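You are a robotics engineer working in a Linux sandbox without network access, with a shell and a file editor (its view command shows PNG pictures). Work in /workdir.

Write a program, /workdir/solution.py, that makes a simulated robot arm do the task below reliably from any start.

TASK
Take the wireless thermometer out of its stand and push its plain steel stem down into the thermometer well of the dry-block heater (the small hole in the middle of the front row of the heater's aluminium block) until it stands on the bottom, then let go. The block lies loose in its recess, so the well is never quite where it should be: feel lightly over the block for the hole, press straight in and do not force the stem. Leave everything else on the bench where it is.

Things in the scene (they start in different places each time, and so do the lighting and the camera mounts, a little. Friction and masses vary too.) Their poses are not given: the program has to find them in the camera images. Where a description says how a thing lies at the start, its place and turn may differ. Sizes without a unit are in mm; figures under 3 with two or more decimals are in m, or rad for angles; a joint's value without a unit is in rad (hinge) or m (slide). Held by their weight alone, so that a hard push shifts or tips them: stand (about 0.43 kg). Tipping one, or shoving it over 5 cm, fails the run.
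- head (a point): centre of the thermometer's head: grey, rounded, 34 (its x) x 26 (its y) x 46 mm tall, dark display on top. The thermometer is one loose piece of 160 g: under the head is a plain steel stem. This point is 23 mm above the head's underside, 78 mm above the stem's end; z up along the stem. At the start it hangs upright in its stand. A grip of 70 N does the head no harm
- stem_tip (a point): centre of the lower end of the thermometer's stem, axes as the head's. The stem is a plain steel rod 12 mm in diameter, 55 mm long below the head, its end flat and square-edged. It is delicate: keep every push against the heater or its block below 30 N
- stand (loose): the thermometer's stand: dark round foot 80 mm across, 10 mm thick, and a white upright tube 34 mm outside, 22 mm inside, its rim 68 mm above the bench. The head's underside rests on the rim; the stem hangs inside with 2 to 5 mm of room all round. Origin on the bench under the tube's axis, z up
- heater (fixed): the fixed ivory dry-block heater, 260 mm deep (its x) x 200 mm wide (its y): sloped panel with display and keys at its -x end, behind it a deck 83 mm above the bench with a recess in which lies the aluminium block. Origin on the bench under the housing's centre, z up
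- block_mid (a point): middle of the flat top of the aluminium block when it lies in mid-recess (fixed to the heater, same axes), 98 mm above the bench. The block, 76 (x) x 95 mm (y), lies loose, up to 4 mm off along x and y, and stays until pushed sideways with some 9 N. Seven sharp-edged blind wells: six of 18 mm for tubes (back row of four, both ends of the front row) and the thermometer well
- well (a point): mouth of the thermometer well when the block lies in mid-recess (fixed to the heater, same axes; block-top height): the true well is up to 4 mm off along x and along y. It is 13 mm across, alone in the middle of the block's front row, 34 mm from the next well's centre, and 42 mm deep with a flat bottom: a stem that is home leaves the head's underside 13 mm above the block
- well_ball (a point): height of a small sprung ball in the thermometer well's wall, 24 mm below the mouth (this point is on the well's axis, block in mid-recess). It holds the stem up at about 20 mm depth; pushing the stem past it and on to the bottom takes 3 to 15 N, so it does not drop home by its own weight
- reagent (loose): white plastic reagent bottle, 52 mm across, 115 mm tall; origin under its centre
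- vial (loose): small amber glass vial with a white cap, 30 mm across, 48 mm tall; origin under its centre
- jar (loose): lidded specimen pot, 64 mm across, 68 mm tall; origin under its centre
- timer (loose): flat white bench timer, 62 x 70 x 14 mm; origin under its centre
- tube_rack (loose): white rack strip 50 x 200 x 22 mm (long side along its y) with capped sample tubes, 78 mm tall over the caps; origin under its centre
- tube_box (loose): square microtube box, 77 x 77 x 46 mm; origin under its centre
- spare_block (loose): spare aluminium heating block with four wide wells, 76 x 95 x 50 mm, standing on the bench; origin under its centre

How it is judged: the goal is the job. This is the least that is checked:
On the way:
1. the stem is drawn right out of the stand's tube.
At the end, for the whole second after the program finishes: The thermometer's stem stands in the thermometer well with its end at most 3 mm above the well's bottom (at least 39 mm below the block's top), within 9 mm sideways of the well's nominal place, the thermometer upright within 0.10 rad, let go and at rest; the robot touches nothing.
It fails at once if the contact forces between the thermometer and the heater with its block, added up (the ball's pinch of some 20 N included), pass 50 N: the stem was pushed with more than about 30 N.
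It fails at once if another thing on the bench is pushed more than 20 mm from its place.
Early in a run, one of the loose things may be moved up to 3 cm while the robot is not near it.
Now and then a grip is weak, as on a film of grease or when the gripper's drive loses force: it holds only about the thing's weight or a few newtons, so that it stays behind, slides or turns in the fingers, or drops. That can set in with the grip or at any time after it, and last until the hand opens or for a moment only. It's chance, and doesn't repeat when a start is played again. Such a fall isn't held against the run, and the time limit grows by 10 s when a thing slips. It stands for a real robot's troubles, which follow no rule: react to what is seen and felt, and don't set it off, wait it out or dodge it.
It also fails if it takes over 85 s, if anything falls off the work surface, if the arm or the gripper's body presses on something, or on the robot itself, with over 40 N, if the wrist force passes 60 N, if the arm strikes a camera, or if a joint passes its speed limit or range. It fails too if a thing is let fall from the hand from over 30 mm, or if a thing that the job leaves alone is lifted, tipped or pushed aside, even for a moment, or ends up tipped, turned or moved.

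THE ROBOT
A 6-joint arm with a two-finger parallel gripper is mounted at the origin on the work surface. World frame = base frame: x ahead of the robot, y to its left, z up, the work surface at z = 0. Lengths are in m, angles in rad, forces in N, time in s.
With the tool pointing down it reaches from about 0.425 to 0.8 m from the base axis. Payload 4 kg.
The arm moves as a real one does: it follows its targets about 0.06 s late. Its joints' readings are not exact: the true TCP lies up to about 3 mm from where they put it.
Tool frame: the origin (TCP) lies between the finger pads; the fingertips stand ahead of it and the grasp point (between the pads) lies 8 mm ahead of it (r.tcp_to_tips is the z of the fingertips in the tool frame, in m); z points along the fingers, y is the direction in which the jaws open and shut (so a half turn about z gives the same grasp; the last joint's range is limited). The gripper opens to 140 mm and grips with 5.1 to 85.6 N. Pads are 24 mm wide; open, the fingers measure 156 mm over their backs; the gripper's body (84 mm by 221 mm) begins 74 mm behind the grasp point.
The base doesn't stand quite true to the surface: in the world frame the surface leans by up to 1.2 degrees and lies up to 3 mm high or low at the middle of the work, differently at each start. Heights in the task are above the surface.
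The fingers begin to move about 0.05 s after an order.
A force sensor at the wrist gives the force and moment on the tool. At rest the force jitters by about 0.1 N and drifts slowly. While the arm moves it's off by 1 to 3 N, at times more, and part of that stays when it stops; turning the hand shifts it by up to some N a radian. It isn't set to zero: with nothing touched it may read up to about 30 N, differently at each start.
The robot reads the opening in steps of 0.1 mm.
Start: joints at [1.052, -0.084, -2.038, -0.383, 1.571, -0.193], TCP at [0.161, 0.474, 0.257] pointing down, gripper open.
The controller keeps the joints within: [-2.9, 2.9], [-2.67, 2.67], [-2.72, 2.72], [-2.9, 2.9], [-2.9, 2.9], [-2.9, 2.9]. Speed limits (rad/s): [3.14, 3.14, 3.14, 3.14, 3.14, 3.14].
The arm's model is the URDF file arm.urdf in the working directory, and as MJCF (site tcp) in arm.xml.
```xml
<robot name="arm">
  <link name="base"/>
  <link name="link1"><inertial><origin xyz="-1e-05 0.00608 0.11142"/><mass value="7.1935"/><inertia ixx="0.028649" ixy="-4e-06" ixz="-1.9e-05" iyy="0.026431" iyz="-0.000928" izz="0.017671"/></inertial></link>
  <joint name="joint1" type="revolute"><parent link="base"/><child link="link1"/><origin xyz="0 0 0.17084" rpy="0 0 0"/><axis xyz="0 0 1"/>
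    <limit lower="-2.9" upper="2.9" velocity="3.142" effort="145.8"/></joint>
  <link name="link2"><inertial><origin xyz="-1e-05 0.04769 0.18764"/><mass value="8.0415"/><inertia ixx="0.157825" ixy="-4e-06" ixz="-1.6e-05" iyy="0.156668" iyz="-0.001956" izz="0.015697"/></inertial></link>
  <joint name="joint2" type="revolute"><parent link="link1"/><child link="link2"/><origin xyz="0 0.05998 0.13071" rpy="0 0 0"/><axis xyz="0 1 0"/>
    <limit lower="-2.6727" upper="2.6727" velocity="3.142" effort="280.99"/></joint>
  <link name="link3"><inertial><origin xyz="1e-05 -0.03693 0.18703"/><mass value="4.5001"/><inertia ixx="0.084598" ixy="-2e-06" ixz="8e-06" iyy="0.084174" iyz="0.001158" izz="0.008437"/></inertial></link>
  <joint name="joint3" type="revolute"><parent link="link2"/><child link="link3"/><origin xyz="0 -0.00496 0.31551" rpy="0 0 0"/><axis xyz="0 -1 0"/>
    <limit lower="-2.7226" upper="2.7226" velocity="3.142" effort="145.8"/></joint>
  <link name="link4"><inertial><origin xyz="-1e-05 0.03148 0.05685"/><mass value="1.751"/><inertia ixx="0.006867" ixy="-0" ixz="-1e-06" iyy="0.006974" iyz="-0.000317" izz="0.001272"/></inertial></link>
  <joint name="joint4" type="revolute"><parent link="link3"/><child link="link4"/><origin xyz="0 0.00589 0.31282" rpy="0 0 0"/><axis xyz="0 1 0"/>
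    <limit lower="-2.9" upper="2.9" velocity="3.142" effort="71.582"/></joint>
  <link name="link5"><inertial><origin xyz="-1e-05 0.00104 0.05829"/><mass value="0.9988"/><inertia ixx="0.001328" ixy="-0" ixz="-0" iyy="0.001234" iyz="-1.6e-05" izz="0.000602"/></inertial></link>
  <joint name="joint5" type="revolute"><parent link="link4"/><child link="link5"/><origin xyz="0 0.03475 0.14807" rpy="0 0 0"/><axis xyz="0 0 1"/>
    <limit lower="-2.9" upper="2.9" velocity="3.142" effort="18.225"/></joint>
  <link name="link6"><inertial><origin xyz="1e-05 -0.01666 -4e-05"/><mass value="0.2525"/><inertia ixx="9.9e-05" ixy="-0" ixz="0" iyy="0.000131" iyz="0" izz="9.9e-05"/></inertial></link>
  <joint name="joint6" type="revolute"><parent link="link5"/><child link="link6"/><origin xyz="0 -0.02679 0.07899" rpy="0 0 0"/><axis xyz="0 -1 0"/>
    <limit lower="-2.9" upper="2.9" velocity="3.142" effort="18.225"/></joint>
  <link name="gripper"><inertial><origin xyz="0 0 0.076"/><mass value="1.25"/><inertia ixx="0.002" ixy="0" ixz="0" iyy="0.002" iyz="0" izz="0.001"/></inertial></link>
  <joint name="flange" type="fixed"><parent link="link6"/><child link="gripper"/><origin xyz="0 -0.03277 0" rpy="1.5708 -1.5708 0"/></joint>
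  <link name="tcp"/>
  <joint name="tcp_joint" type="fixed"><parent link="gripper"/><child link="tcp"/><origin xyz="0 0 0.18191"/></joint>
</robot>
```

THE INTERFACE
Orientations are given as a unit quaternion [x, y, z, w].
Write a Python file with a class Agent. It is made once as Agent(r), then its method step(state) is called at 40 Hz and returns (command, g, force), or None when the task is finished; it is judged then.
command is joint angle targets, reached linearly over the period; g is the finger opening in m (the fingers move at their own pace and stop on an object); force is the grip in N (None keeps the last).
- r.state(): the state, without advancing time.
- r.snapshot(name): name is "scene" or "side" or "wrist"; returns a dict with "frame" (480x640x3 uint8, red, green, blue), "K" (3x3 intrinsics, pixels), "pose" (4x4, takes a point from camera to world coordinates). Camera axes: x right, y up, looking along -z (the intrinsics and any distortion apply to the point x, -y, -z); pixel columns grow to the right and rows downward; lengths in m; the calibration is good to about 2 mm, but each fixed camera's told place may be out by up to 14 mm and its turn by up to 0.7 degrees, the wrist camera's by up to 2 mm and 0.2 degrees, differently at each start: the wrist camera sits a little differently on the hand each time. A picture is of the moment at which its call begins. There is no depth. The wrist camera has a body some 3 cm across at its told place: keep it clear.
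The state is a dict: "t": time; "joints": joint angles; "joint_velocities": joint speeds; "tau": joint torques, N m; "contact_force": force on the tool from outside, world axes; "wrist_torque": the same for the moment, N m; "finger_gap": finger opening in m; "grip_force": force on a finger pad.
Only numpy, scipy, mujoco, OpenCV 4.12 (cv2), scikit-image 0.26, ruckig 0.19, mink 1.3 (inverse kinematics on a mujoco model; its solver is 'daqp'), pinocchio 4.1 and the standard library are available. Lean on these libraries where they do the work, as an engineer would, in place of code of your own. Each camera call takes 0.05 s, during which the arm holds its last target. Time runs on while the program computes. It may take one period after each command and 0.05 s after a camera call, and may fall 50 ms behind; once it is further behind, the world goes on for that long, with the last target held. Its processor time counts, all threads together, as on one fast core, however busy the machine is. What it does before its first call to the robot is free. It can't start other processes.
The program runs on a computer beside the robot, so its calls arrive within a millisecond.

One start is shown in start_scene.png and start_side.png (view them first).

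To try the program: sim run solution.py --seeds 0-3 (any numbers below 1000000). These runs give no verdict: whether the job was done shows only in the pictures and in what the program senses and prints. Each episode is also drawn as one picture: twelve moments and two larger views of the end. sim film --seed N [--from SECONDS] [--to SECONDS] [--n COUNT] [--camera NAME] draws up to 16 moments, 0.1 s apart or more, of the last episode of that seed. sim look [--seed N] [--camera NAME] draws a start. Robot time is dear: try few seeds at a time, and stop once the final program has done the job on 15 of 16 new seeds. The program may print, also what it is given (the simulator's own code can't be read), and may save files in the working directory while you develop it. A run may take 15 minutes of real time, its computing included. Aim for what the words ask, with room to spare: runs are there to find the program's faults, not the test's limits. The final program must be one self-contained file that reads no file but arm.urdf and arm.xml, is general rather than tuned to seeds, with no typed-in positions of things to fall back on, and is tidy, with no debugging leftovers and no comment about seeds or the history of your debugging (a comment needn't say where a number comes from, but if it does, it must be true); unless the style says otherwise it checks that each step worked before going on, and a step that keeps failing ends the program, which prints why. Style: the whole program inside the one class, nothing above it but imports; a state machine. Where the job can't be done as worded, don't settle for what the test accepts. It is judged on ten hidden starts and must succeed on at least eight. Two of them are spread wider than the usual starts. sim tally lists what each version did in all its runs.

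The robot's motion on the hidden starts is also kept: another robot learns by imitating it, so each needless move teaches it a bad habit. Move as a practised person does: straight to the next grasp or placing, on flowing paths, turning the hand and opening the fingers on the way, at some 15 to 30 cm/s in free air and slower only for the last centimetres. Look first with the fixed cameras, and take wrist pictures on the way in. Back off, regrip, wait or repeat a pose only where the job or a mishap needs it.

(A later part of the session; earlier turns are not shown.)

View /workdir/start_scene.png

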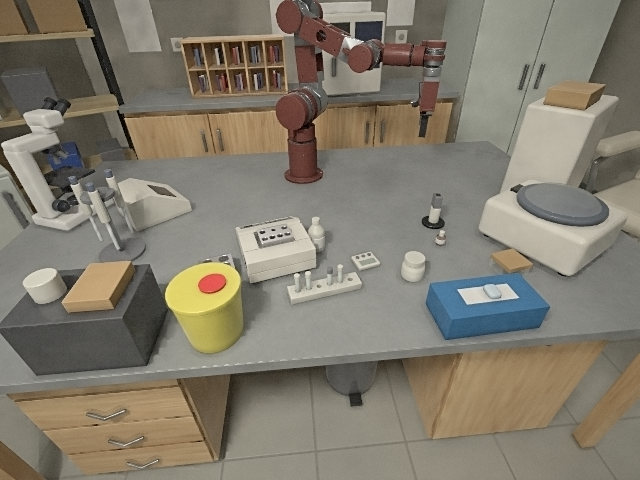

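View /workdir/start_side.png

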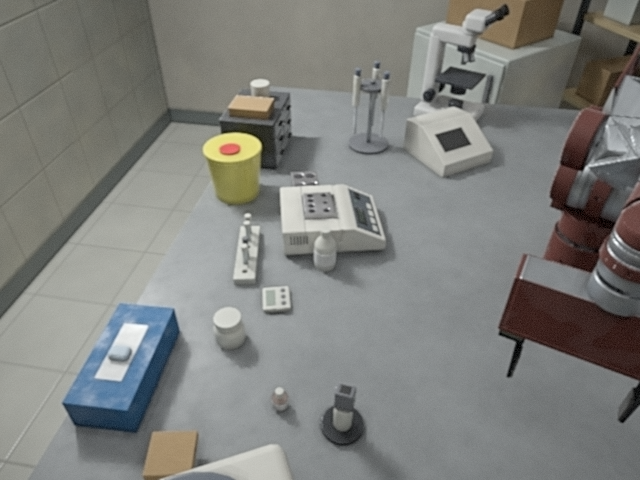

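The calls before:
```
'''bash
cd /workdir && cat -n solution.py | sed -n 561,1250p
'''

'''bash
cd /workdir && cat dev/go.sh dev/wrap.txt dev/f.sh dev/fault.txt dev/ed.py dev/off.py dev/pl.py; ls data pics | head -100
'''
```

```text
   561	                   for slant in np.radians([0, -15, 15, -30, 30, -45, 45]) for along in (0.0, 0.012)
   562	                   for pose in self._lying_grasps(head, slant, along)]
   563	        for room, _, pose in sorted(options, key=lambda option: option[1] - min(option[0], 0.012)):
   564	            if room > 0.002 and self._reachable(pose):
   565	                return pose
   566	        raise self.Failure("the fallen thermometer lies where the hand would knock something over")
   567	
   568	    def _laying_pose(self):
   569	        """The nearest pose that lays the thermometer on bare bench with room for a slanted grasp."""
   570	        places = np.array([(radius * np.cos(bearing), radius * np.sin(bearing), self.stand[2, 3] + 0.015)
   571	                           for radius in np.arange(0.42, 0.64, 0.03) for bearing in np.arange(-0.8, 1.2, 0.06)])
   572	        options = []
   573	        for place in places[np.argsort(-self._bare_bench(places))[:25]]:
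   574	            for yaw in np.arange(12) * np.pi / 6:
   575	                head = self._lying(place, yaw)
   576	                pose = head @ np.linalg.inv(self.held)
   577	                if self._bare_bench(self._apply(head, np.linspace(self.TIP, self.HEAD[2] * self.UP, 5))).min() > 0.045:
   578	                    options.append((self._turn_to(pose) + 8 * np.linalg.norm(place - self.stand[:3, 3]), head, pose))
   579	        for _, head, pose in sorted(options, key=lambda option: option[0]):
   580	            if self._room(pose) > 0.01 and self._reachable(pose) and self._slanted_grasp(head) is not None:
   581	                return pose
   582	        raise self.Failure("no clear place is in reach to lay the thermometer down")
   583	
   584	    def _room(self, pose):
   585	        """The least gap between the hand and the heater, the block, the stand, the bottle or lower things."""
   586	        body = self._apply(pose, np.vstack([self.body_shape, self.eye + 0.02 * np.vstack([np.eye(3), -np.eye(3)])]))
   587	        points = np.vstack([body, self._apply(pose, self.finger_shape)])
   588	        x, y, z = self._apply(np.linalg.inv(self.block), points).T
   589	        deck = np.interp(x, [-0.145, -0.06, -0.035], [-0.06, -0.010, -0.015])
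   590	        gaps = [np.max([np.abs(x + 0.014) - 0.132, np.abs(y) - 0.102, z - deck], axis=0),
   591	                np.max([np.abs(x - self.WELL_TO_MID) - 0.038, np.abs(y) - 0.048, z], axis=0),
   592	                np.maximum(self._bare_bench(body) - 0.005, body[:, 2] - self.stand[2, 3] - self.LOW_THINGS)]
   593	        columns = [(self.stand[:2, 3], 0.017, 0.068)]
   594	        if self.bottle is not None:
   595	            columns += [(self.bottle, 0.026, 0.090), (self.bottle, 0.014, 0.115)]
   596	        for place, radius, top in columns:
   597	            gaps.append(np.maximum(np.linalg.norm(points[:, :2] - place, axis=1) - radius,
   598	                                   points[:, 2] - self.stand[2, 3] - top))
   599	        return np.concatenate(gaps).min()
   600	
   601	    def _bare_bench(self, places):
   602	        """For places on the bench, how far one of the fixed cameras saw nothing but bench around them."""
   603	        centre, cells, size = np.array([0.55, 0.0]), np.array([100, 150]), 0.005
   604	        if self.bare is None:
   605	            self.bare = 0.0
   606	            for view in self.overview:
   607	                image = cv2.GaussianBlur(self._plan_view(view, centre, 0.0, cells, size), (0, 0), 0.7)
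   608	                plain = (np.hypot(*np.gradient(image)) < 0.06).astype(np.uint8)
   609	                self.bare = np.maximum(self.bare, size * cv2.distanceTransform(plain, cv2.DIST_L2, 5))
   610	        columns, rows = np.clip(np.rint((places[:, :2] - centre) / size) + cells, 0, 2 * cells).astype(int).T
   611	        return self.bare[rows, columns]
   612	
   613	    def _turn_to(self, pose):
   614	        return np.linalg.norm(np.subtract(self._coordinates(pose)[0], self.across.current_position)[2:])
   615	
   616	    def _reachable(self, pose):
   617	        """Whether the arm can follow the hand to a pose, its wrist clear of singularity, bench and base."""
   618	        start = np.concatenate([self.across.current_position, self.height.current_position])
   619	        end = np.concatenate(self._coordinates(pose))
   620	        self.scratch.update(self.commanded.q)
   621	        for place in [*np.linspace(start, end, 8), end]:
   622	            self._solve(self.scratch, self._pose(place), 0.5)
   623	        wrist = self.scratch.get_transform_frame_to_world("link4", "body").translation()
   624	        return (np.linalg.norm(self.ik_task.compute_error(self.scratch)) < 0.002
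   625	                and np.sin(self.scratch.q[4]) > 0.4 and 0.4 < -self.scratch.q[2] < 2.5
   626	                and wrist[2] > 0.14 and np.linalg.norm(wrist[:2]) > 0.17)
   627	
   628	    # ---------------------------------------------------------------- motion
   629	
   630	    def _tcp(self, joints):
   631	        self.scratch.update(joints)
   632	        return self.scratch.get_transform_frame_to_world("tcp", "site").as_matrix()
   633	
   634	    def _coordinates(self, pose):
   635	        """A pose of the hand as [x, y, yaw, tilt about x, tilt about y] and [z]."""
   636	        tilt = Rotation.align_vectors(pose[:3, 2], -self.UP)[0]
   637	        bearing = self._bearing(pose[:2, 3])
   638	        yaw = bearing + self._wrap(self._yaw(tilt.inv().as_matrix() @ pose[:3, :3]) - bearing)
   639	        return np.round([*pose[:2, 3], yaw, *tilt.as_rotvec()[:2]], 7), np.round([pose[2, 3]], 7)
   640	
   641	    def _pose(self, coordinates):
   642	        x, y, yaw, tilt_x, tilt_y, z = coordinates
   643	        return self._shift([x, y, z, tilt_x, tilt_y, 0]) @ self._upright(0, yaw) @ self.FLIP
   644	
   645	    def _planned(self):
   646	        return self._pose([*self.across.current_position, *self.height.current_position])
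   647	
   648	    def _hold(self, pose):
   649	        """Puts the plan at rest in a pose at once."""
   650	        for plan, place in zip((self.across, self.height), self._coordinates(pose)):
   651	            plan.current_position = place
   652	            plan.current_velocity = plan.current_acceleration = np.zeros(len(place))
   653	        self._aim(pose, self.FAST)
   654	
   655	    def _aim(self, pose, speed, rise=None, trail=None):
   656	        """Steers the running motion to a new goal. The height may have its own speed, or trail by so many seconds."""
   657	        self.goal = pose.copy()
   658	        for plan, place in zip((self.across, self.height), self._coordinates(pose)):
   659	            plan.target_position = place
   660	            plan.current_position = np.round(plan.current_position, 7)
   661	            plan.current_velocity = np.round(plan.current_velocity, 7)
   662	            plan.current_acceleration = np.round(plan.current_acceleration, 7)
   663	        way = np.abs(pose[:2, 3] - self.across.current_position[:2]) + 1e-4
   664	        self.across.max_velocity = [*(speed * np.maximum(way / np.linalg.norm(way), 0.4)), 1.3, 0.8, 0.8]
   665	        self.across.max_acceleration = [0.6, 0.6, 3.0, 2.0, 2.0]
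   666	        self.across.max_jerk = [3.0, 3.0, 15.0, 10.0, 10.0]
   667	        self.height.max_velocity, self.height.max_acceleration, self.height.max_jerk = [rise or speed], [0.7], [4.0]
   668	        self.height.control_interface, self.height.target_velocity = ruckig.ControlInterface.Position, [0.0]
   669	        path = ruckig.Trajectory(5)
   670	        for synchronization in (ruckig.Synchronization.Phase, ruckig.Synchronization.No):
   671	            self.across.synchronization = synchronization
   672	            try:
   673	                self.planners[0][0].calculate(self.across, path)
   674	                break
   675	            except ruckig.RuckigError:  # vanishingly short moves cannot always be synchronised
   676	                continue
   677	        self.height.minimum_duration = None if trail is None else path.duration + trail
   678	
   679	    def _sink(self, speed):
   680	        """Lets the hand sink steadily until the next aim."""
   681	        self.height.control_interface, self.height.target_velocity = ruckig.ControlInterface.Velocity, [-speed]
   682	
   683	    def _to_go(self, with_height=False):
   684	        """The distance left to the goal, a radian of turn counting as 10 cm."""
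   685	        turn = np.subtract(self.across.target_position, self.across.current_position)[2:]
   686	        return max(np.linalg.norm((self.goal - self.hand)[:2 + with_height, 3]), 0.1 * np.abs(turn).max())
   687	
   688	    def _arrived(self):
   689	        return self._to_go(with_height=True) < 0.002 and np.abs(self.goal - self._planned()).max() < 0.001
   690	
   691	    def _solve(self, configuration, pose, seconds):
   692	        self.ik_task.set_target(mink.SE3.from_matrix(pose))
   693	        for _ in range(2):
   694	            velocity = mink.solve_ik(configuration, [self.ik_task], seconds / 2, "daqp", 1e-8, limits=self.ik_limits)
   695	            configuration.integrate_inplace(velocity, seconds / 2)
   696	
   697	    def _advance(self):
   698	        """The joint targets for this period."""
   699	        for planner, plan, output in self.planners:
   700	            for _ in range(1 + self.hurry):
   701	                planner.update(plan, output)
   702	                output.pass_to_input(plan)
   703	        self.hurry = False
   704	        self._solve(self.commanded, self._planned(), self.DT)
   705	        return self.commanded.q
   706	
   707	    # ---------------------------------------------------------------- geometry
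   708	
   709	    @staticmethod
   710	    def _wrap(angle):
   711	        return (angle + np.pi) % (2 * np.pi) - np.pi
   712	
   713	    @staticmethod
   714	    def _bearing(place):
   715	        return np.arctan2(place[1], place[0])
   716	
   717	    @staticmethod
   718	    def _yaw(pose):
   719	        return np.arctan2(pose[1, 0], pose[0, 0])
   720	
   721	    def _outward(self, yaw, place):
   722	        """Of a yaw and its half turn, the one that points away from the robot."""
   723	        bearing = self._bearing(place)
   724	        return bearing + self._wrap(2 * (yaw - bearing)) / 2
   725	
   726	    @staticmethod
   727	    def _upright(place, yaw):
   728	        pose = np.eye(4)
   729	        pose[:2, :2] = [[np.cos(yaw), -np.sin(yaw)], [np.sin(yaw), np.cos(yaw)]]
   730	        pose[:3, 3] = place
   731	        return pose
   732	
   733	    def _lying(self, place, yaw):
   734	        """The pose of the thermometer on its side, the stem pointing along a yaw."""
   735	        return self._upright(place, yaw) @ self._shift([0, 0, 0, 0, -np.pi / 2, 0])
   736	
   737	    @staticmethod
   738	    def _raised(pose, rise):
   739	        pose = pose.copy()
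   740	        pose[2, 3] += rise
   741	        return pose
   742	
   743	    @staticmethod
   744	    def _shift(change):
   745	        """The pose of a translation and a rotation vector, or a stack of poses for a stack of them."""
   746	        change = np.asarray(change, float)
   747	        pose = np.zeros(change.shape[:-1] + (4, 4))
   748	        pose[..., :3, :3] = Rotation.from_rotvec(change[..., 3:]).as_matrix()
   749	        pose[..., :3, 3], pose[..., 3, 3] = change[..., :3], 1.0
   750	        return pose
   751	
   752	    @staticmethod
   753	    def _apply(pose, points):
   754	        moved = points @ np.swapaxes(pose[..., :3, :3], -1, -2)
   755	        return moved + (pose[:, None, :3, 3] if pose.ndim == 3 else pose[:3, 3])
   756	
   757	    def _project(self, matrix, points):
   758	        image = self._apply(matrix, points)
   759	        return image[..., :2] / image[..., 2:]
   760	
   761	    # ---------------------------------------------------------------- what things look like
   762	
   763	    def _build_models(self):
   764	        """Pairs of points, the first lighter than the second, for the fixed cameras; edges for the wrist.
   765	
   766	        A row of an edge model is a piece of outline: its middle, half its run (anticlockwise
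   767	        round the inside, seen from above) and its kind.
   768	        """
   769	        def arc(radius, z, degrees):
   770	            return [(radius * np.cos(a), radius * np.sin(a), z) for a in np.radians(degrees)]
   771	
   772	        def circle(x, y, z, radius, degrees, kind):
   773	            return [(x + radius * c, y + radius * s, z, -s * 7e-4, c * 7e-4, 0, kind) for c, s, _ in arc(1, 0, degrees)]
   774	
   775	        def line(start, end, count, kind):
   776	            half = np.subtract(end, start) / (2 * count)
   777	            return [(*(start + (2 * i + 1) * half), *half, kind) for i in range(count)]
   778	
   779	        def rectangle(x, y, z, count, kind, cover=0.85):
   780	            return [row for s in (1, -1) for row in
   781	                    line((s * x, -s * y * cover, z), (s * x, s * y * cover, z), count, kind)
   782	                    + line((s * x * cover, s * y, z), (-s * x * cover, s * y, z), count, kind)]
   783	
   784	        # The stand with the thermometer in it, seen along x: dark foot, white tube, grey head.
   785	        near_side = np.arange(55, 306, 25)
   786	        self.stand_pairs = np.array(
   787	            list(zip(arc(0.054, 0.005, near_side), arc(0.032, 0.005, near_side)))
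   788	            + [((0, 0, 0.035), foot) for foot in arc(0.03, 0.008, [70, 110, 180, 250, 290])]
   789	            + [((0, s * 0.028, z), (0, s * 0.006, z)) for s in (1, -1) for z in (0.085, 0.1, 0.115)]
   790	            + [((0, 0, z), (0, 0, z + 0.05)) for z in (0.025, 0.035, 0.045)]
   791	            + [((0, 0, 0.045), (0, s * 0.028, 0.045)) for s in (1, -1)]
   792	            + [((0, 0, 0.15), (0, 0, 0.1))])
   793	        # The heater about the block's middle: ivory deck against bench, panel and wells.
   794	        deck, across = 0.083, (-0.07, -0.03, 0.03, 0.07)
   795	        wells = [(x - self.WELL_TO_MID, y, self.BLOCK_TOP) for x, y in self.TUBE_WELLS + ((0.0, 0.0),)]
   796	        self.heater_pairs = np.array(
   797	            [((x, s * 0.085, deck), (x, s * 0.118, deck)) for x in (-0.05, 0, 0.05, 0.08) for s in (1, -1)]
   798	            + [((0.08, y, deck), (0.115, y, deck)) for y in across]
   799	            + [((x, y, deck), (-0.1, y, 0.06)) for x in (-0.06, 0.07) for y in across]
   800	            + [((-0.06, y, deck), (-0.12, y, 0.047)) for y in across]
   801	            + [((-0.135, y, 0.04), (-0.18, y, 0.01)) for y in (-0.05, 0, 0.05)]
   802	            + [((-0.13, s * 0.094, 0.03), (-0.13, s * 0.125, 0.01)) for s in (1, -1)]
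   803	            + [((0.075 if x > 0 else -0.058, y, deck), (x, y, z)) for x, y, z in wells]
   804	            + [((x, np.sign(y) * 0.075, deck), (x, y, z)) for x, y, z in wells if abs(y) > 0.03])
< truncated lines 245-365 >
...s, field, flaws = int(0.08 / size) + 1, int(radius / size), 0, 0
   926	        for view in views:
   927	            image, slope = self._slopes(view, centre, z, cells + pad, size, 0.6)
   928	            slope /= np.hypot(cv2.dilate(np.abs(slope), np.ones((3, 3))), 0.015)
   929	            shade = image - np.median(view["log"][:view["rows"]])
   930	            field = field + slope ** 2 / len(views)
   931	            flaws = flaws + (0.7 * np.abs(slope) ** 2 + np.clip(np.abs(shade + 0.3) - 0.3, 0, 0.4)) / len(views)
   932	        inside = cv2.blur(flaws, (int(0.014 / size) | 1,) * 2)[pad:-pad, pad:-pad]
   933	        # It can rest on the heater's deck or on the bench beside the heater, but not on the sloped panel.
   934	        rows, columns = np.mgrid[-cells:cells + 1, -cells:cells + 1] * size
   935	        places = np.dstack([centre[0] + columns, centre[1] + rows, np.full_like(rows, z)])
   936	        x, y, rise = np.moveaxis(self._apply(np.linalg.inv(self.block), places), 2, 0)
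   937	        on_deck, beside = (np.abs(x - 0.03) < 0.085) & (np.abs(y) < 0.105), (np.abs(x + 0.014) > 0.135) | (np.abs(y) > 0.105)
   938	        inside += ~np.where(rise > -0.05, on_deck, beside)
   939	        windows = sliding_window_view(field.astype(np.complex64), (2 * cells + 1,) * 2)
   940	        scores = []
   941	        for yaw in yaws:
   942	            rows, columns, facing = self._laid_out(parts, yaw, size)
   943	            shown = np.einsum("pk,pkji->pji", facing ** 2, windows[rows + pad, columns + pad]).real / parts.shape[1]
   944	            scores.append(np.sqrt(np.clip(shown, 0, 1)).mean(axis=0) - inside)
   945	        return self._peak(scores, yaws, centre, z, size)
   946	
   947	    def _outline(self, matrix, edges):
   948	        """The pieces of an edge model in the picture: middles, half runs and outward normals."""
   949	        pixel = self._project(matrix, edges[:, :3])
   950	        run = self._project(matrix, edges[:, :3] + edges[:, 3:6]) - pixel
   951	        return pixel, run, run[..., ::-1] * [-1, 1] / np.linalg.norm(run, axis=-1, keepdims=True)
   952	
   953	    def _scores(self, view, edges, poses, contrast, width=0.8):
   954	        """For a stack of poses, how clearly each piece of an edge model shows, from -1 to 1."""
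   955	        pixel, run, normal = (part.astype(np.float32) for part in self._outline(view["matrix"] @ poses, edges))
   956	        step = sum(side * cv2.remap(view["log"], pixel + k * run + side * width * normal, None, cv2.INTER_LINEAR)
   957	                   for side in (1, -1) for k in (-0.7, 0.0, 0.7))
   958	        return np.tanh(step / (3 * contrast)) * (pixel[..., 1] < view["rows"] - 1)
   959	
   960	    def _fit(self, view, edges, start, spread, reaches):
   961	        """Refines a pose on the edges found within so many pixels of the model, round by round.
   962	
   963	        The spread is how far the start may be off in each of its six axes. Returns the pose
   964	        and the share of the model that was found.
   965	        """
   966	        edges = edges[self._project(view["matrix"] @ start, edges[:, :3])[:, 1] < view["rows"] - 1.5]
   967	        if len(edges) < 6:
   968	            return start, 0.0
   969	        points, pieces, change = edges[:, :3], np.arange(len(edges)), np.zeros(6)
   970	        prior = np.diag(0.2 / np.array(spread)) ** 2
   971	        for reach in reaches:
   972	            matrix = view["matrix"] @ start @ self._shift(change)
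   973	            pixel, run, normal = self._outline(matrix, edges)
   974	            offsets = np.arange(-reach - 0.75, reach + 0.8, 0.25)
   975	            rays = pixel[:, None] + offsets[:, None] * normal[:, None]
   976	            profile = np.mean([cv2.remap(view["grey"][:view["rows"]], (rays + k * run[:, None]).astype(np.float32), None,
   977	                                         cv2.INTER_CUBIC, borderMode=cv2.BORDER_REPLICATE)
   978	                               for k in np.linspace(-0.85, 0.85, 7)], axis=0)
   979	            slope = profile[:, 4:] - profile[:, :-4]
   980	            slope = np.where(edges[:, 6:] == self.DARK_INSIDE, slope, np.abs(slope))
   981	            best = slope[:, 1:-1].argmax(axis=1) + 1
   982	            before, peak, after = (slope[pieces, best + k] for k in (-1, 0, 1))
   983	            fraction = np.clip((after - before) / (2 * np.maximum(2 * peak - before - after, 1e-6)), -1, 1)
   984	            found = offsets[best + 2] + 0.25 * fraction
   985	            pull = normal @ matrix[:2, :3] - np.sum(normal * pixel, axis=1, keepdims=True) * matrix[2, :3]
   986	            pull /= self._apply(matrix, points)[:, 2:]
   987	            jacobian = np.hstack([pull, np.cross(points, pull)])
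   988	            misfit = found
   989	            for scale in (reach, 0.5 * reach, 0.3 * reach, 0.3 * reach):
   990	                weighted = jacobian.T * np.clip((peak - 2) / 10, 0, 1) / (1 + (misfit / scale) ** 2)
   991	                step = np.linalg.solve(weighted @ jacobian + prior, weighted @ found - prior @ change)
   992	                misfit = found - jacobian @ step
   993	            change += step
   994	        return start @ self._shift(change), np.mean((peak > 3) & (np.abs(misfit) < 0.7))
   995	
   996	    # ---------------------------------------------------------------- finding things with the wrist camera
   997	
   998	    def _find_head(self, view, height_spread=0.003):
   999	        """The head's pose in the stand, or None. Also notes where the stand is."""
  1000	        level = self.head[2, 3] - self.HEAD_IN_STAND
  1001	        score, foot, _ = self._match([view], self.foot, [0.0], self.head[:2, 3], level + 0.01, 0.08, 0.002)
  1002	        _, top, yaw = self._match([view], self.head_top, np.arange(16) * np.pi / 16, foot[:2],
  1003	                                  self.head[2, 3] + self.HEAD[2], 0.014, 0.001)
  1004	        start = self._upright(top - self.HEAD[2] * self.UP, self._outward(yaw, top))
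  1005	        spread = [0.003, 0.003, height_spread, 0.002, 0.002, 0.2]
  1006	        head, support = self._fit(view, self.display, start, spread, (2.5, 1.5))
  1007	        if score < 0.35 or support < 0.55:
  1008	            return None
  1009	        foot[2] = head[2, 3] - self.HEAD_IN_STAND + 0.01
  1010	        foot, _ = self._fit(view, self.foot, self._upright(foot, self._yaw(head)),
  1011	                            [0.003, 0.003, 0.0005, 0.001, 0.001, 0.001], (4, 2))
  1012	        self.stand = self._raised(foot, -0.01)
  1013	        return head
  1014	
  1015	    def _find_display(self, view, guess, sideways, forwards, farther, pitches=(0.0,)):
  1016	        """Searches a grid of poses about a guess for the head's display; returns the pose and its support."""
  1017	        top = self.HEAD[2] * self.UP
  1018	        sight = top - self._apply(np.linalg.inv(guess), view["camera"][:3, 3])
  1019	        y, x, distance, pitch = np.array(list(itertools.product(sideways, forwards, farther, pitches))).T
  1020	        moves = self._shift(np.column_stack([x, y, 0 * x, 0 * x, pitch, 0 * x]))
  1021	        moves[:, :3, 3] += distance[:, None] * sight / np.linalg.norm(sight) + top - moves[:, :3, :3] @ top
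  1022	        sides = self._scores(view, self.display, guess @ moves, 0.12, 1.4).reshape(len(moves), 4, -1).mean(axis=2)
  1023	        start = guess @ moves[np.argmax(sides.sum(axis=1) + np.sort(sides, axis=1)[:, 1])]
  1024	        return self._fit(view, self.display, start, [0.002, 0.002, 0.003, 0.001, 0.001, 0.02], (2.5, 1.5))
  1025	
  1026	    def _find_in_well(self, view):
  1027	        """The pose of the thermometer that stands in the well, at any depth, or None."""
  1028	        guess = self._upright(self.block[:3, 3] + (-self.TIP[2] - 0.030) * self.UP, self._yaw(self.head))
  1029	        head, support = self._find_display(view, guess, np.arange(-2, 3) * 0.001, np.arange(-11, 12) * 0.0008,
  1030	                                           np.arange(-4, 5) * 0.004)
  1031	        return head if support > 0.7 and np.linalg.norm((head - guess)[:2, 3]) < 0.005 else None
  1032	
  1033	    def _watch_grip(self, view, tip_in_the_clear=False):
  1034	        """Updates the thermometer's pose in the hand. Returns whether it was seen and whether it has slipped.
  1035	
  1036	        The display fixes the head's top, averaged over the pictures since the last slip. The
  1037	        clearest of those pictures fixes the line of sight on which the stem's tip lies.
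  1038	        """
  1039	        guess, top, near = view["hand"] @ self.held, self.HEAD[2] * self.UP, np.arange(-3, 4) * 0.0008
  1040	        head, support = self._find_display(view, guess, near, near, (-0.003, 0.0, 0.003))
  1041	        moved = self._project(view["matrix"] @ head, top) - self._project(view["matrix"] @ guess, top)
  1042	        slipped = np.linalg.norm(moved) > (1.0 if self.tops else 7.0)
  1043	        if support < 0.7 or slipped:
  1044	            wide, wide_support = self._find_display(view, guess, near[1::2], np.arange(-16, 26) * 0.0008,
  1045	                                                    np.arange(-4, 8) * 0.005, (-0.2, 0.0, 0.2))
  1046	            if wide_support > support + 0.1:
  1047	                head, support, slipped = wide, wide_support, True
  1048	        if support < 0.55:
  1049	            return False, False
  1050	        if slipped or not self.tops:
  1051	            self.tops, self.tip_clarity = [], 0.0
  1052	        to_hand = np.linalg.inv(view["hand"])
  1053	        if tip_in_the_clear or not self.tip_clarity:
  1054	            head, clarity = self._find_stem(view, head, 0.5 if slipped else 0.06, tip_in_the_clear)
  1055	            if slipped and not clarity:
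  1056	                return False, True
  1057	            if clarity >= self.tip_clarity:
  1058	                self.held, self.tip_clarity = to_hand @ head, clarity
  1059	        self.tops.append(self._apply(to_hand @ head, top))
  1060	        place, length = np.mean(self.tops, axis=0), np.linalg.norm(top - self.TIP)
  1061	        sight = self._apply(self.held, self.TIP) - self.eye
  1062	        sight /= np.linalg.norm(sight)
  1063	        abreast = self.eye + sight * (sight @ (place - self.eye))
  1064	        tip = abreast + sight * np.sqrt(length ** 2 - np.sum((place - abreast) ** 2))
  1065	        rotation = Rotation.align_vectors(place - tip, self.held[:3, 2])[0].as_matrix() @ self.held[:3, :3]
  1066	        self.held = np.block([[rotation, (tip - rotation @ self.TIP)[:, None]], [np.zeros(3), 1.0]])
  1067	        self.note = (support, np.linalg.norm(moved), self.tip_clarity, self.tops[-1][2] * 1e3, *tip * 1e3)
  1068	        return True, slipped
  1069	
  1070	    def _find_stem(self, view, head, swing, tip_in_the_clear):
  1071	        """Swings a pose about the display until the head's band fits, then the stem's end if it shows.
  1072	
  1073	        Returns the pose and how clear the evidence was, from 0 to 1.
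  1074	        """
  1075	        poses = self._swung(head, [0.0], np.arange(-swing, swing, 0.003))
  1076	        lower, upper = np.split(self._scores(view, self.band, poses, 0.2, 0.7), 2, axis=1)
  1077	        band = (np.minimum(lower, upper[:, ::-1]).mean(axis=1)
  1078	                + self._scores(view, self.band_corners, poses, 0.5, 1.1).min(axis=1))
  1079	        head, clarity = (poses[band.argmax()], 0.1) if band.max() > 0.4 else (head, 0.0)
  1080	        edges, spread = self.display, [0.002, 0.002, 0.002, 0.0005, 0.0005, 0.003]
  1081	        if tip_in_the_clear and (clarity or swing < 0.1):
  1082	            poses = self._swung(head, np.arange(-4, 5) * 0.003, np.arange(-6, 7) * 0.003)
  1083	            stem = self._scores(view, self.stem_end, poses, 0.08).mean(axis=1)
  1084	            if stem.max() > 0.6:
  1085	                head, clarity = poses[stem.argmax()], stem.max()
  1086	                edges, spread = np.vstack([edges, self.stem_end]), [0.002, 0.002, 0.002, 0.005, 0.01, 0.003]
  1087	        return self._fit(view, edges, head, spread, (1.5, 1.0))[0], clarity
  1088	
  1089	    def _swung(self, head, rolls, pitches):
  1090	        """A stack of poses of the thermometer, swung about the top of its head."""
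  1091	        turns = self._shift([(0, 0, 0, roll, pitch, 0) for roll in rolls for pitch in pitches])
  1092	        turns[:, :3, 3] = self.HEAD[2] * (self.UP - turns[:, :3, 2])
  1093	        return head @ turns
  1094	
  1095	    def _find_block(self, view, radius=0.0, all_round=False, roughly=False):
  1096	        """The block's pose from its wells, searched for within a radius of the last estimate, or None."""
  1097	        start = self.block
  1098	        if radius:
  1099	            yaws = self._yaw(start) + 0.08 * (np.arange(-39, 40) if all_round else np.arange(-5, 6))
  1100	            score, place, yaw = self._match([view], self.block_top, yaws, start[:2, 3], start[2, 3], radius, 0.002)
  1101	            if score < 0.6:
  1102	                return None
  1103	            start = self._upright(place, yaw)
  1104	        # Leave out what the head and the fingers hide, judged where the lines of sight pass the fingertips.
  1105	        sight = self._apply(np.linalg.inv(view["hand"]) @ start, self.rims[:, :3]) - self.eye
  1106	        x, y, _ = (self.eye + sight * (self.r.tcp_to_tips - self.eye[2]) / sight[:, 2:]).T
  1107	        shown = (x > 0.024) | (np.abs(y) > 0.026 + 0.8 * (0.015 - x))
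  1108	        lean = 0.002 if roughly else 0.01
  1109	        block, support = self._fit(view, self.rims[shown], start, [0.003, 0.003, 0.005, lean, lean, 0.1], (4, 2.5, 1.5))
  1110	        return block if support > 0.55 else start if roughly else None
  1111	
  1112	    def _find_bottle(self, views, spot):
  1113	        score, place, _ = self._match(views, self.cap, [0.0], spot, self.block[2, 3] + 0.017, 0.2, 0.002)
  1114	        return place[:2] if score > 0.35 else None
  1115	
  1116	    def _find_lying(self, views, spot, radius=0.18):
  1117	        """The pose of the thermometer lying on the bench or on the heater, or None."""
  1118	        bench, yaws, matches = self.stand[2, 3], np.arange(48) * np.pi / 24, []
  1119	        for level in (bench + 0.02, self.block[2, 3] + 0.002, self.block[2, 3] + 0.02):
  1120	            _, place, yaw = self._match_lying(views, self.lying[0], yaws, spot, level, radius, 0.0025)
  1121	            matches += [self._match_lying(views, parts, yaw + np.arange(-3, 4) * 0.04, place[:2], level + rise, 0.009, 0.0015)
  1122	                        for parts in self.lying for rise in np.arange(-2, 3) * 0.005]
  1123	        score, place, yaw = max(matches, key=lambda match: match[0])
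  1124	        self.note = (score,)
  1125	        if score < 0.42:
  1126	            return None
  1127	        if place[2] < bench + 0.035:
  1128	            place[2] = bench + 0.015
  1129	        return self._lying(place, yaw)
```

```text
#!/bin/bash
# usage: go.sh first last [extra wrapper]
cd /workdir; cat solution.py dev/wrap.txt $3 > dev/logged.py; rm -f data/run_*
for s in $(seq $1 $2); do sim run dev/logged.py --seeds $s | grep -v '^1 run\|printed:'; f=$(ls data/run_* 2>/dev/null); [ -n "$f" ] && mv $f data/r$s.pkl; done


import pickle, time, os
_Base = Agent
class Agent(_Base):
    def __init__(s, r):
        super().__init__(r); s.log=[]; s.views=[]; s.last=None; s.cpu=0
        np.set_printoptions(precision=2,suppress=True,linewidth=200)
    def _picture(s,c):
        v=super()._picture(c); s.views.append(dict(name=c,grey=v['grey'].astype(np.uint8),matrix=v['matrix'],camera=v['camera'],hand=v['hand'],t=s.t,state=s.state,rows=v['rows'],fits=[])); return v
    def _fit(s,view,edges,start,spread,reaches,*a,**k):
        t=time.process_time(); T,sup=super()._fit(view,edges,start,spread,reaches,*a,**k)
        s.views[-1]['fits'].append((edges,start,T,sup)); return T,sup
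    def show(s,name,T,t0):
        if T is None: print(' %.2f %s None'%(s.t,name), [round(f[3],2) for f in s.views[-1]['fits']]); return
        print(' %.2f %s'%(s.t,name),T[:3,3]*1e3,'axis',np.degrees(T[:2,2]),'yaw %.1f'%np.degrees(s._yaw(T)),'sup %.2f'%s.views[-1]['fits'][-1][3],np.array(getattr(s,'note',0)),'%dms'%(1e3*(time.process_time()-t0)))
    def _find_head(s,*a,**k):
        t=time.process_time(); T=super()._find_head(*a,**k); s.show('head',T,t); return T
    def _watch_grip(s,*a,**k):
        t=time.process_time(); s.note=0; o=super()._watch_grip(*a,**k); s.show('held %d%d'%o,s.held,t); s.views[-1]['held']=s.held.copy(); return o
    def _find_in_well(s,*a,**k):
        t=time.process_time(); T=super()._find_in_well(*a,**k); s.note=0 if T is None else s._depth(T)*1e3; s.show('inwell',T,t); return T
    def _find_lying(s,*a,**k):
        t=time.process_time(); T=super()._find_lying(*a,**k); print(' lying',None if T is None else (T[:3,3]*1e3,-T[:3,2]),s.note,'bottle',s.bottle,time.process_time()-t); return T
    def _find_block(s,*a,**k):
        t=time.process_time(); s.note=0; T=super()._find_block(*a,**k); s.show('block',T,t); return T
    def step(s,st):
        try: out=super().step(st) if st['t']<70 else None
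        except Exception:
            import traceback; print(traceback.format_exc()); out=None
        held=getattr(s,'held',None)
        rel=None
        if held is not None and getattr(s,'block',None) is not None: rel=s._apply(np.linalg.inv(s.block),s._tip())
        if s.state!=s.last:
            s.last=s.state; print('%.2f'%s.t,s.state,'' if rel is None or abs(rel).max()>.06 else rel*1e3, 'gap %.1f sq %.0f'%(s.gap*1e3,s.squeeze))
        s.log.append(dict(st,state=s.state,hand=s.hand.copy(),plan=s._planned(),rel=rel,block=s.block,held=s.held,tare=getattr(s,'tare',None)))
        if out is None: pickle.dump((s.log,s.views),open(f'data/run_{time.time():.3f}.pkl','wb'))
        return out
#!/bin/bash
cd /workdir; echo "$2" > dev/fault.json; dev/go.sh $1 $1 dev/fault.txt
_L=Agent
import json
class Agent(_L):
    """Dev only: loosens the fingers once, for a given number of periods."""
    def __init__(s,r):
        super().__init__(r); s.F=json.load(open('dev/fault.json')); s.left=None; s.n=0
    def _over_well(s,above):
        p=super()._over_well(above)
        if s.F.get('bias') and not s.setbacks: p[:2,3]+=s.F['bias']
        return p
    def step(s,st):
        out=super().step(st)
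        if out is None: return None
        if s.left is None and s.state==s.F.get('state') and eval(s.F['when']): s.left=s.F['n']; print('FAULT',s.t,s._tip()*1e3)
        if s.left: s.left-=1; return out[0],s.F['gap'],out[2]
        return out
class Ed:
    def __init__(s,p='/workdir/solution.py'): s.p=p; s.s=open(p).read()
    def sub(s,a,b,new):
        assert s.s.count(a)==1,(a,s.s.count(a)); i=s.s.index(a); j=s.s.index(b,i); s.s=s.s[:i]+new+s.s[j:]
    def rep(s,a,b,n=1):
        assert s.s.count(a)==n or (n==0 and a in s.s),(a,s.s.count(a)); s.s=s.s.replace(a,b)
    def save(s): open(s.p,'w').write(s.s)
import sys; sys.path.insert(0,'/workdir')
from u import *
import solution, time
class R: tcp_to_tips=0.019
def agent(): return solution.Agent(R())
def run(s):
    log,views=pickle.load(open(f'/workdir/data/r{s}.pkl','rb'))
    for v in views: v['grey']=v['grey'].astype(np.float32); v['log']=cv2.log(v['grey']+20)
    return log,views
from u import *
import sys
ims=[]
for s in sys.argv[1:]:
    log,V=pickle.load(open(f'data/r{s}.pkl','rb'))
    t=np.array([l['t'] for l in log]); p=np.array([l['hand'][:3,3] for l in log]); v=np.diff(p,axis=0)/np.diff(t)[:,None]
    F=np.array([l['contact_force'] for l in log]); F=F-F[0]
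    W=1800; im=np.full((380,W,3),255,np.uint8); k=W/(t[-1]+.1)
    def pl(tt,y,c): cv2.polylines(im,[np.c_[tt*k,y].astype(np.int32)],False,c,1,cv2.LINE_AA)
    for y in (0,.1,.2,.3): pl(t[[0,-1]],np.array([1,1])*(250-y*700),(220,220,220))
    pl(t[1:],250-np.linalg.norm(v,axis=1)*700,(0,0,0)); pl(t[1:],250-np.linalg.norm(v[:,:2],axis=1)*700,(0,160,0)); pl(t[1:],250-np.abs(v[:,2])*700,(0,0,255))
    pl(t,250-np.abs([l['joint_velocities'][5] for l in log])*100,(255,160,0))
    for j,c in enumerate([(255,0,0),(0,160,0),(0,0,255)]): pl(t,330-F[:,j]*4,c)
    last=None
    for l in log:
        if l['state']!=last: last=l['state']; cv2.putText(im,last,(int(l['t']*k),14),0,.4,(0,0,0)); cv2.line(im,(int(l['t']*k),0),(int(l['t']*k),380),(200,200,200))
    for x in V: cv2.circle(im,(int(x['t']*k),256),3,(255,0,0),-1)
    ims.append(im)
mont(ims,1,'pics/m.png')
data:
dropA.pkl
drop_1799218880.pkl
drop_1799218903.pkl
drop_1799218923.pkl
drop_1799218944.pkl
e1.pkl
e2.pkl
explore.pkl
old
r12.pkl
r13.pkl
r14.pkl
r15.pkl
r16.pkl
r17.pkl
r18.pkl
r20.pkl
r21.pkl
r22.pkl
s0.pkl
s1.pkl
s10.pkl
s11.pkl
s2.pkl
s3.pkl
s4.pkl
s5.pkl
s6.pkl
s7.pkl
s8.pkl
s9.pkl

pics:
film_15_0.png
film_16_0.png
film_17_0.png
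film_18_1.png
film_19_2.png
film_20_3.png
film_21_4.png
film_22_5.png
film_23_6.png
film_24_7.png
film_25_8.png
film_26_9.png
film_27_10.png
film_28_11.png
film_29_12.png
film_30_13.png
film_31_14.png
film_32_15.png
film_33_15.png
film_34_16.png
film_35_17.png
film_36_18.png
film_37_20.png
film_38_21.png
film_39_22.png
film_40_20.png
film_41_20.png
look_1.png
look_2.png
look_3.png
look_4.png
m.png
m2.png
m_scene.png
m_side.png
part_0_7.png
part_1_7.png
part_2_7.png
```

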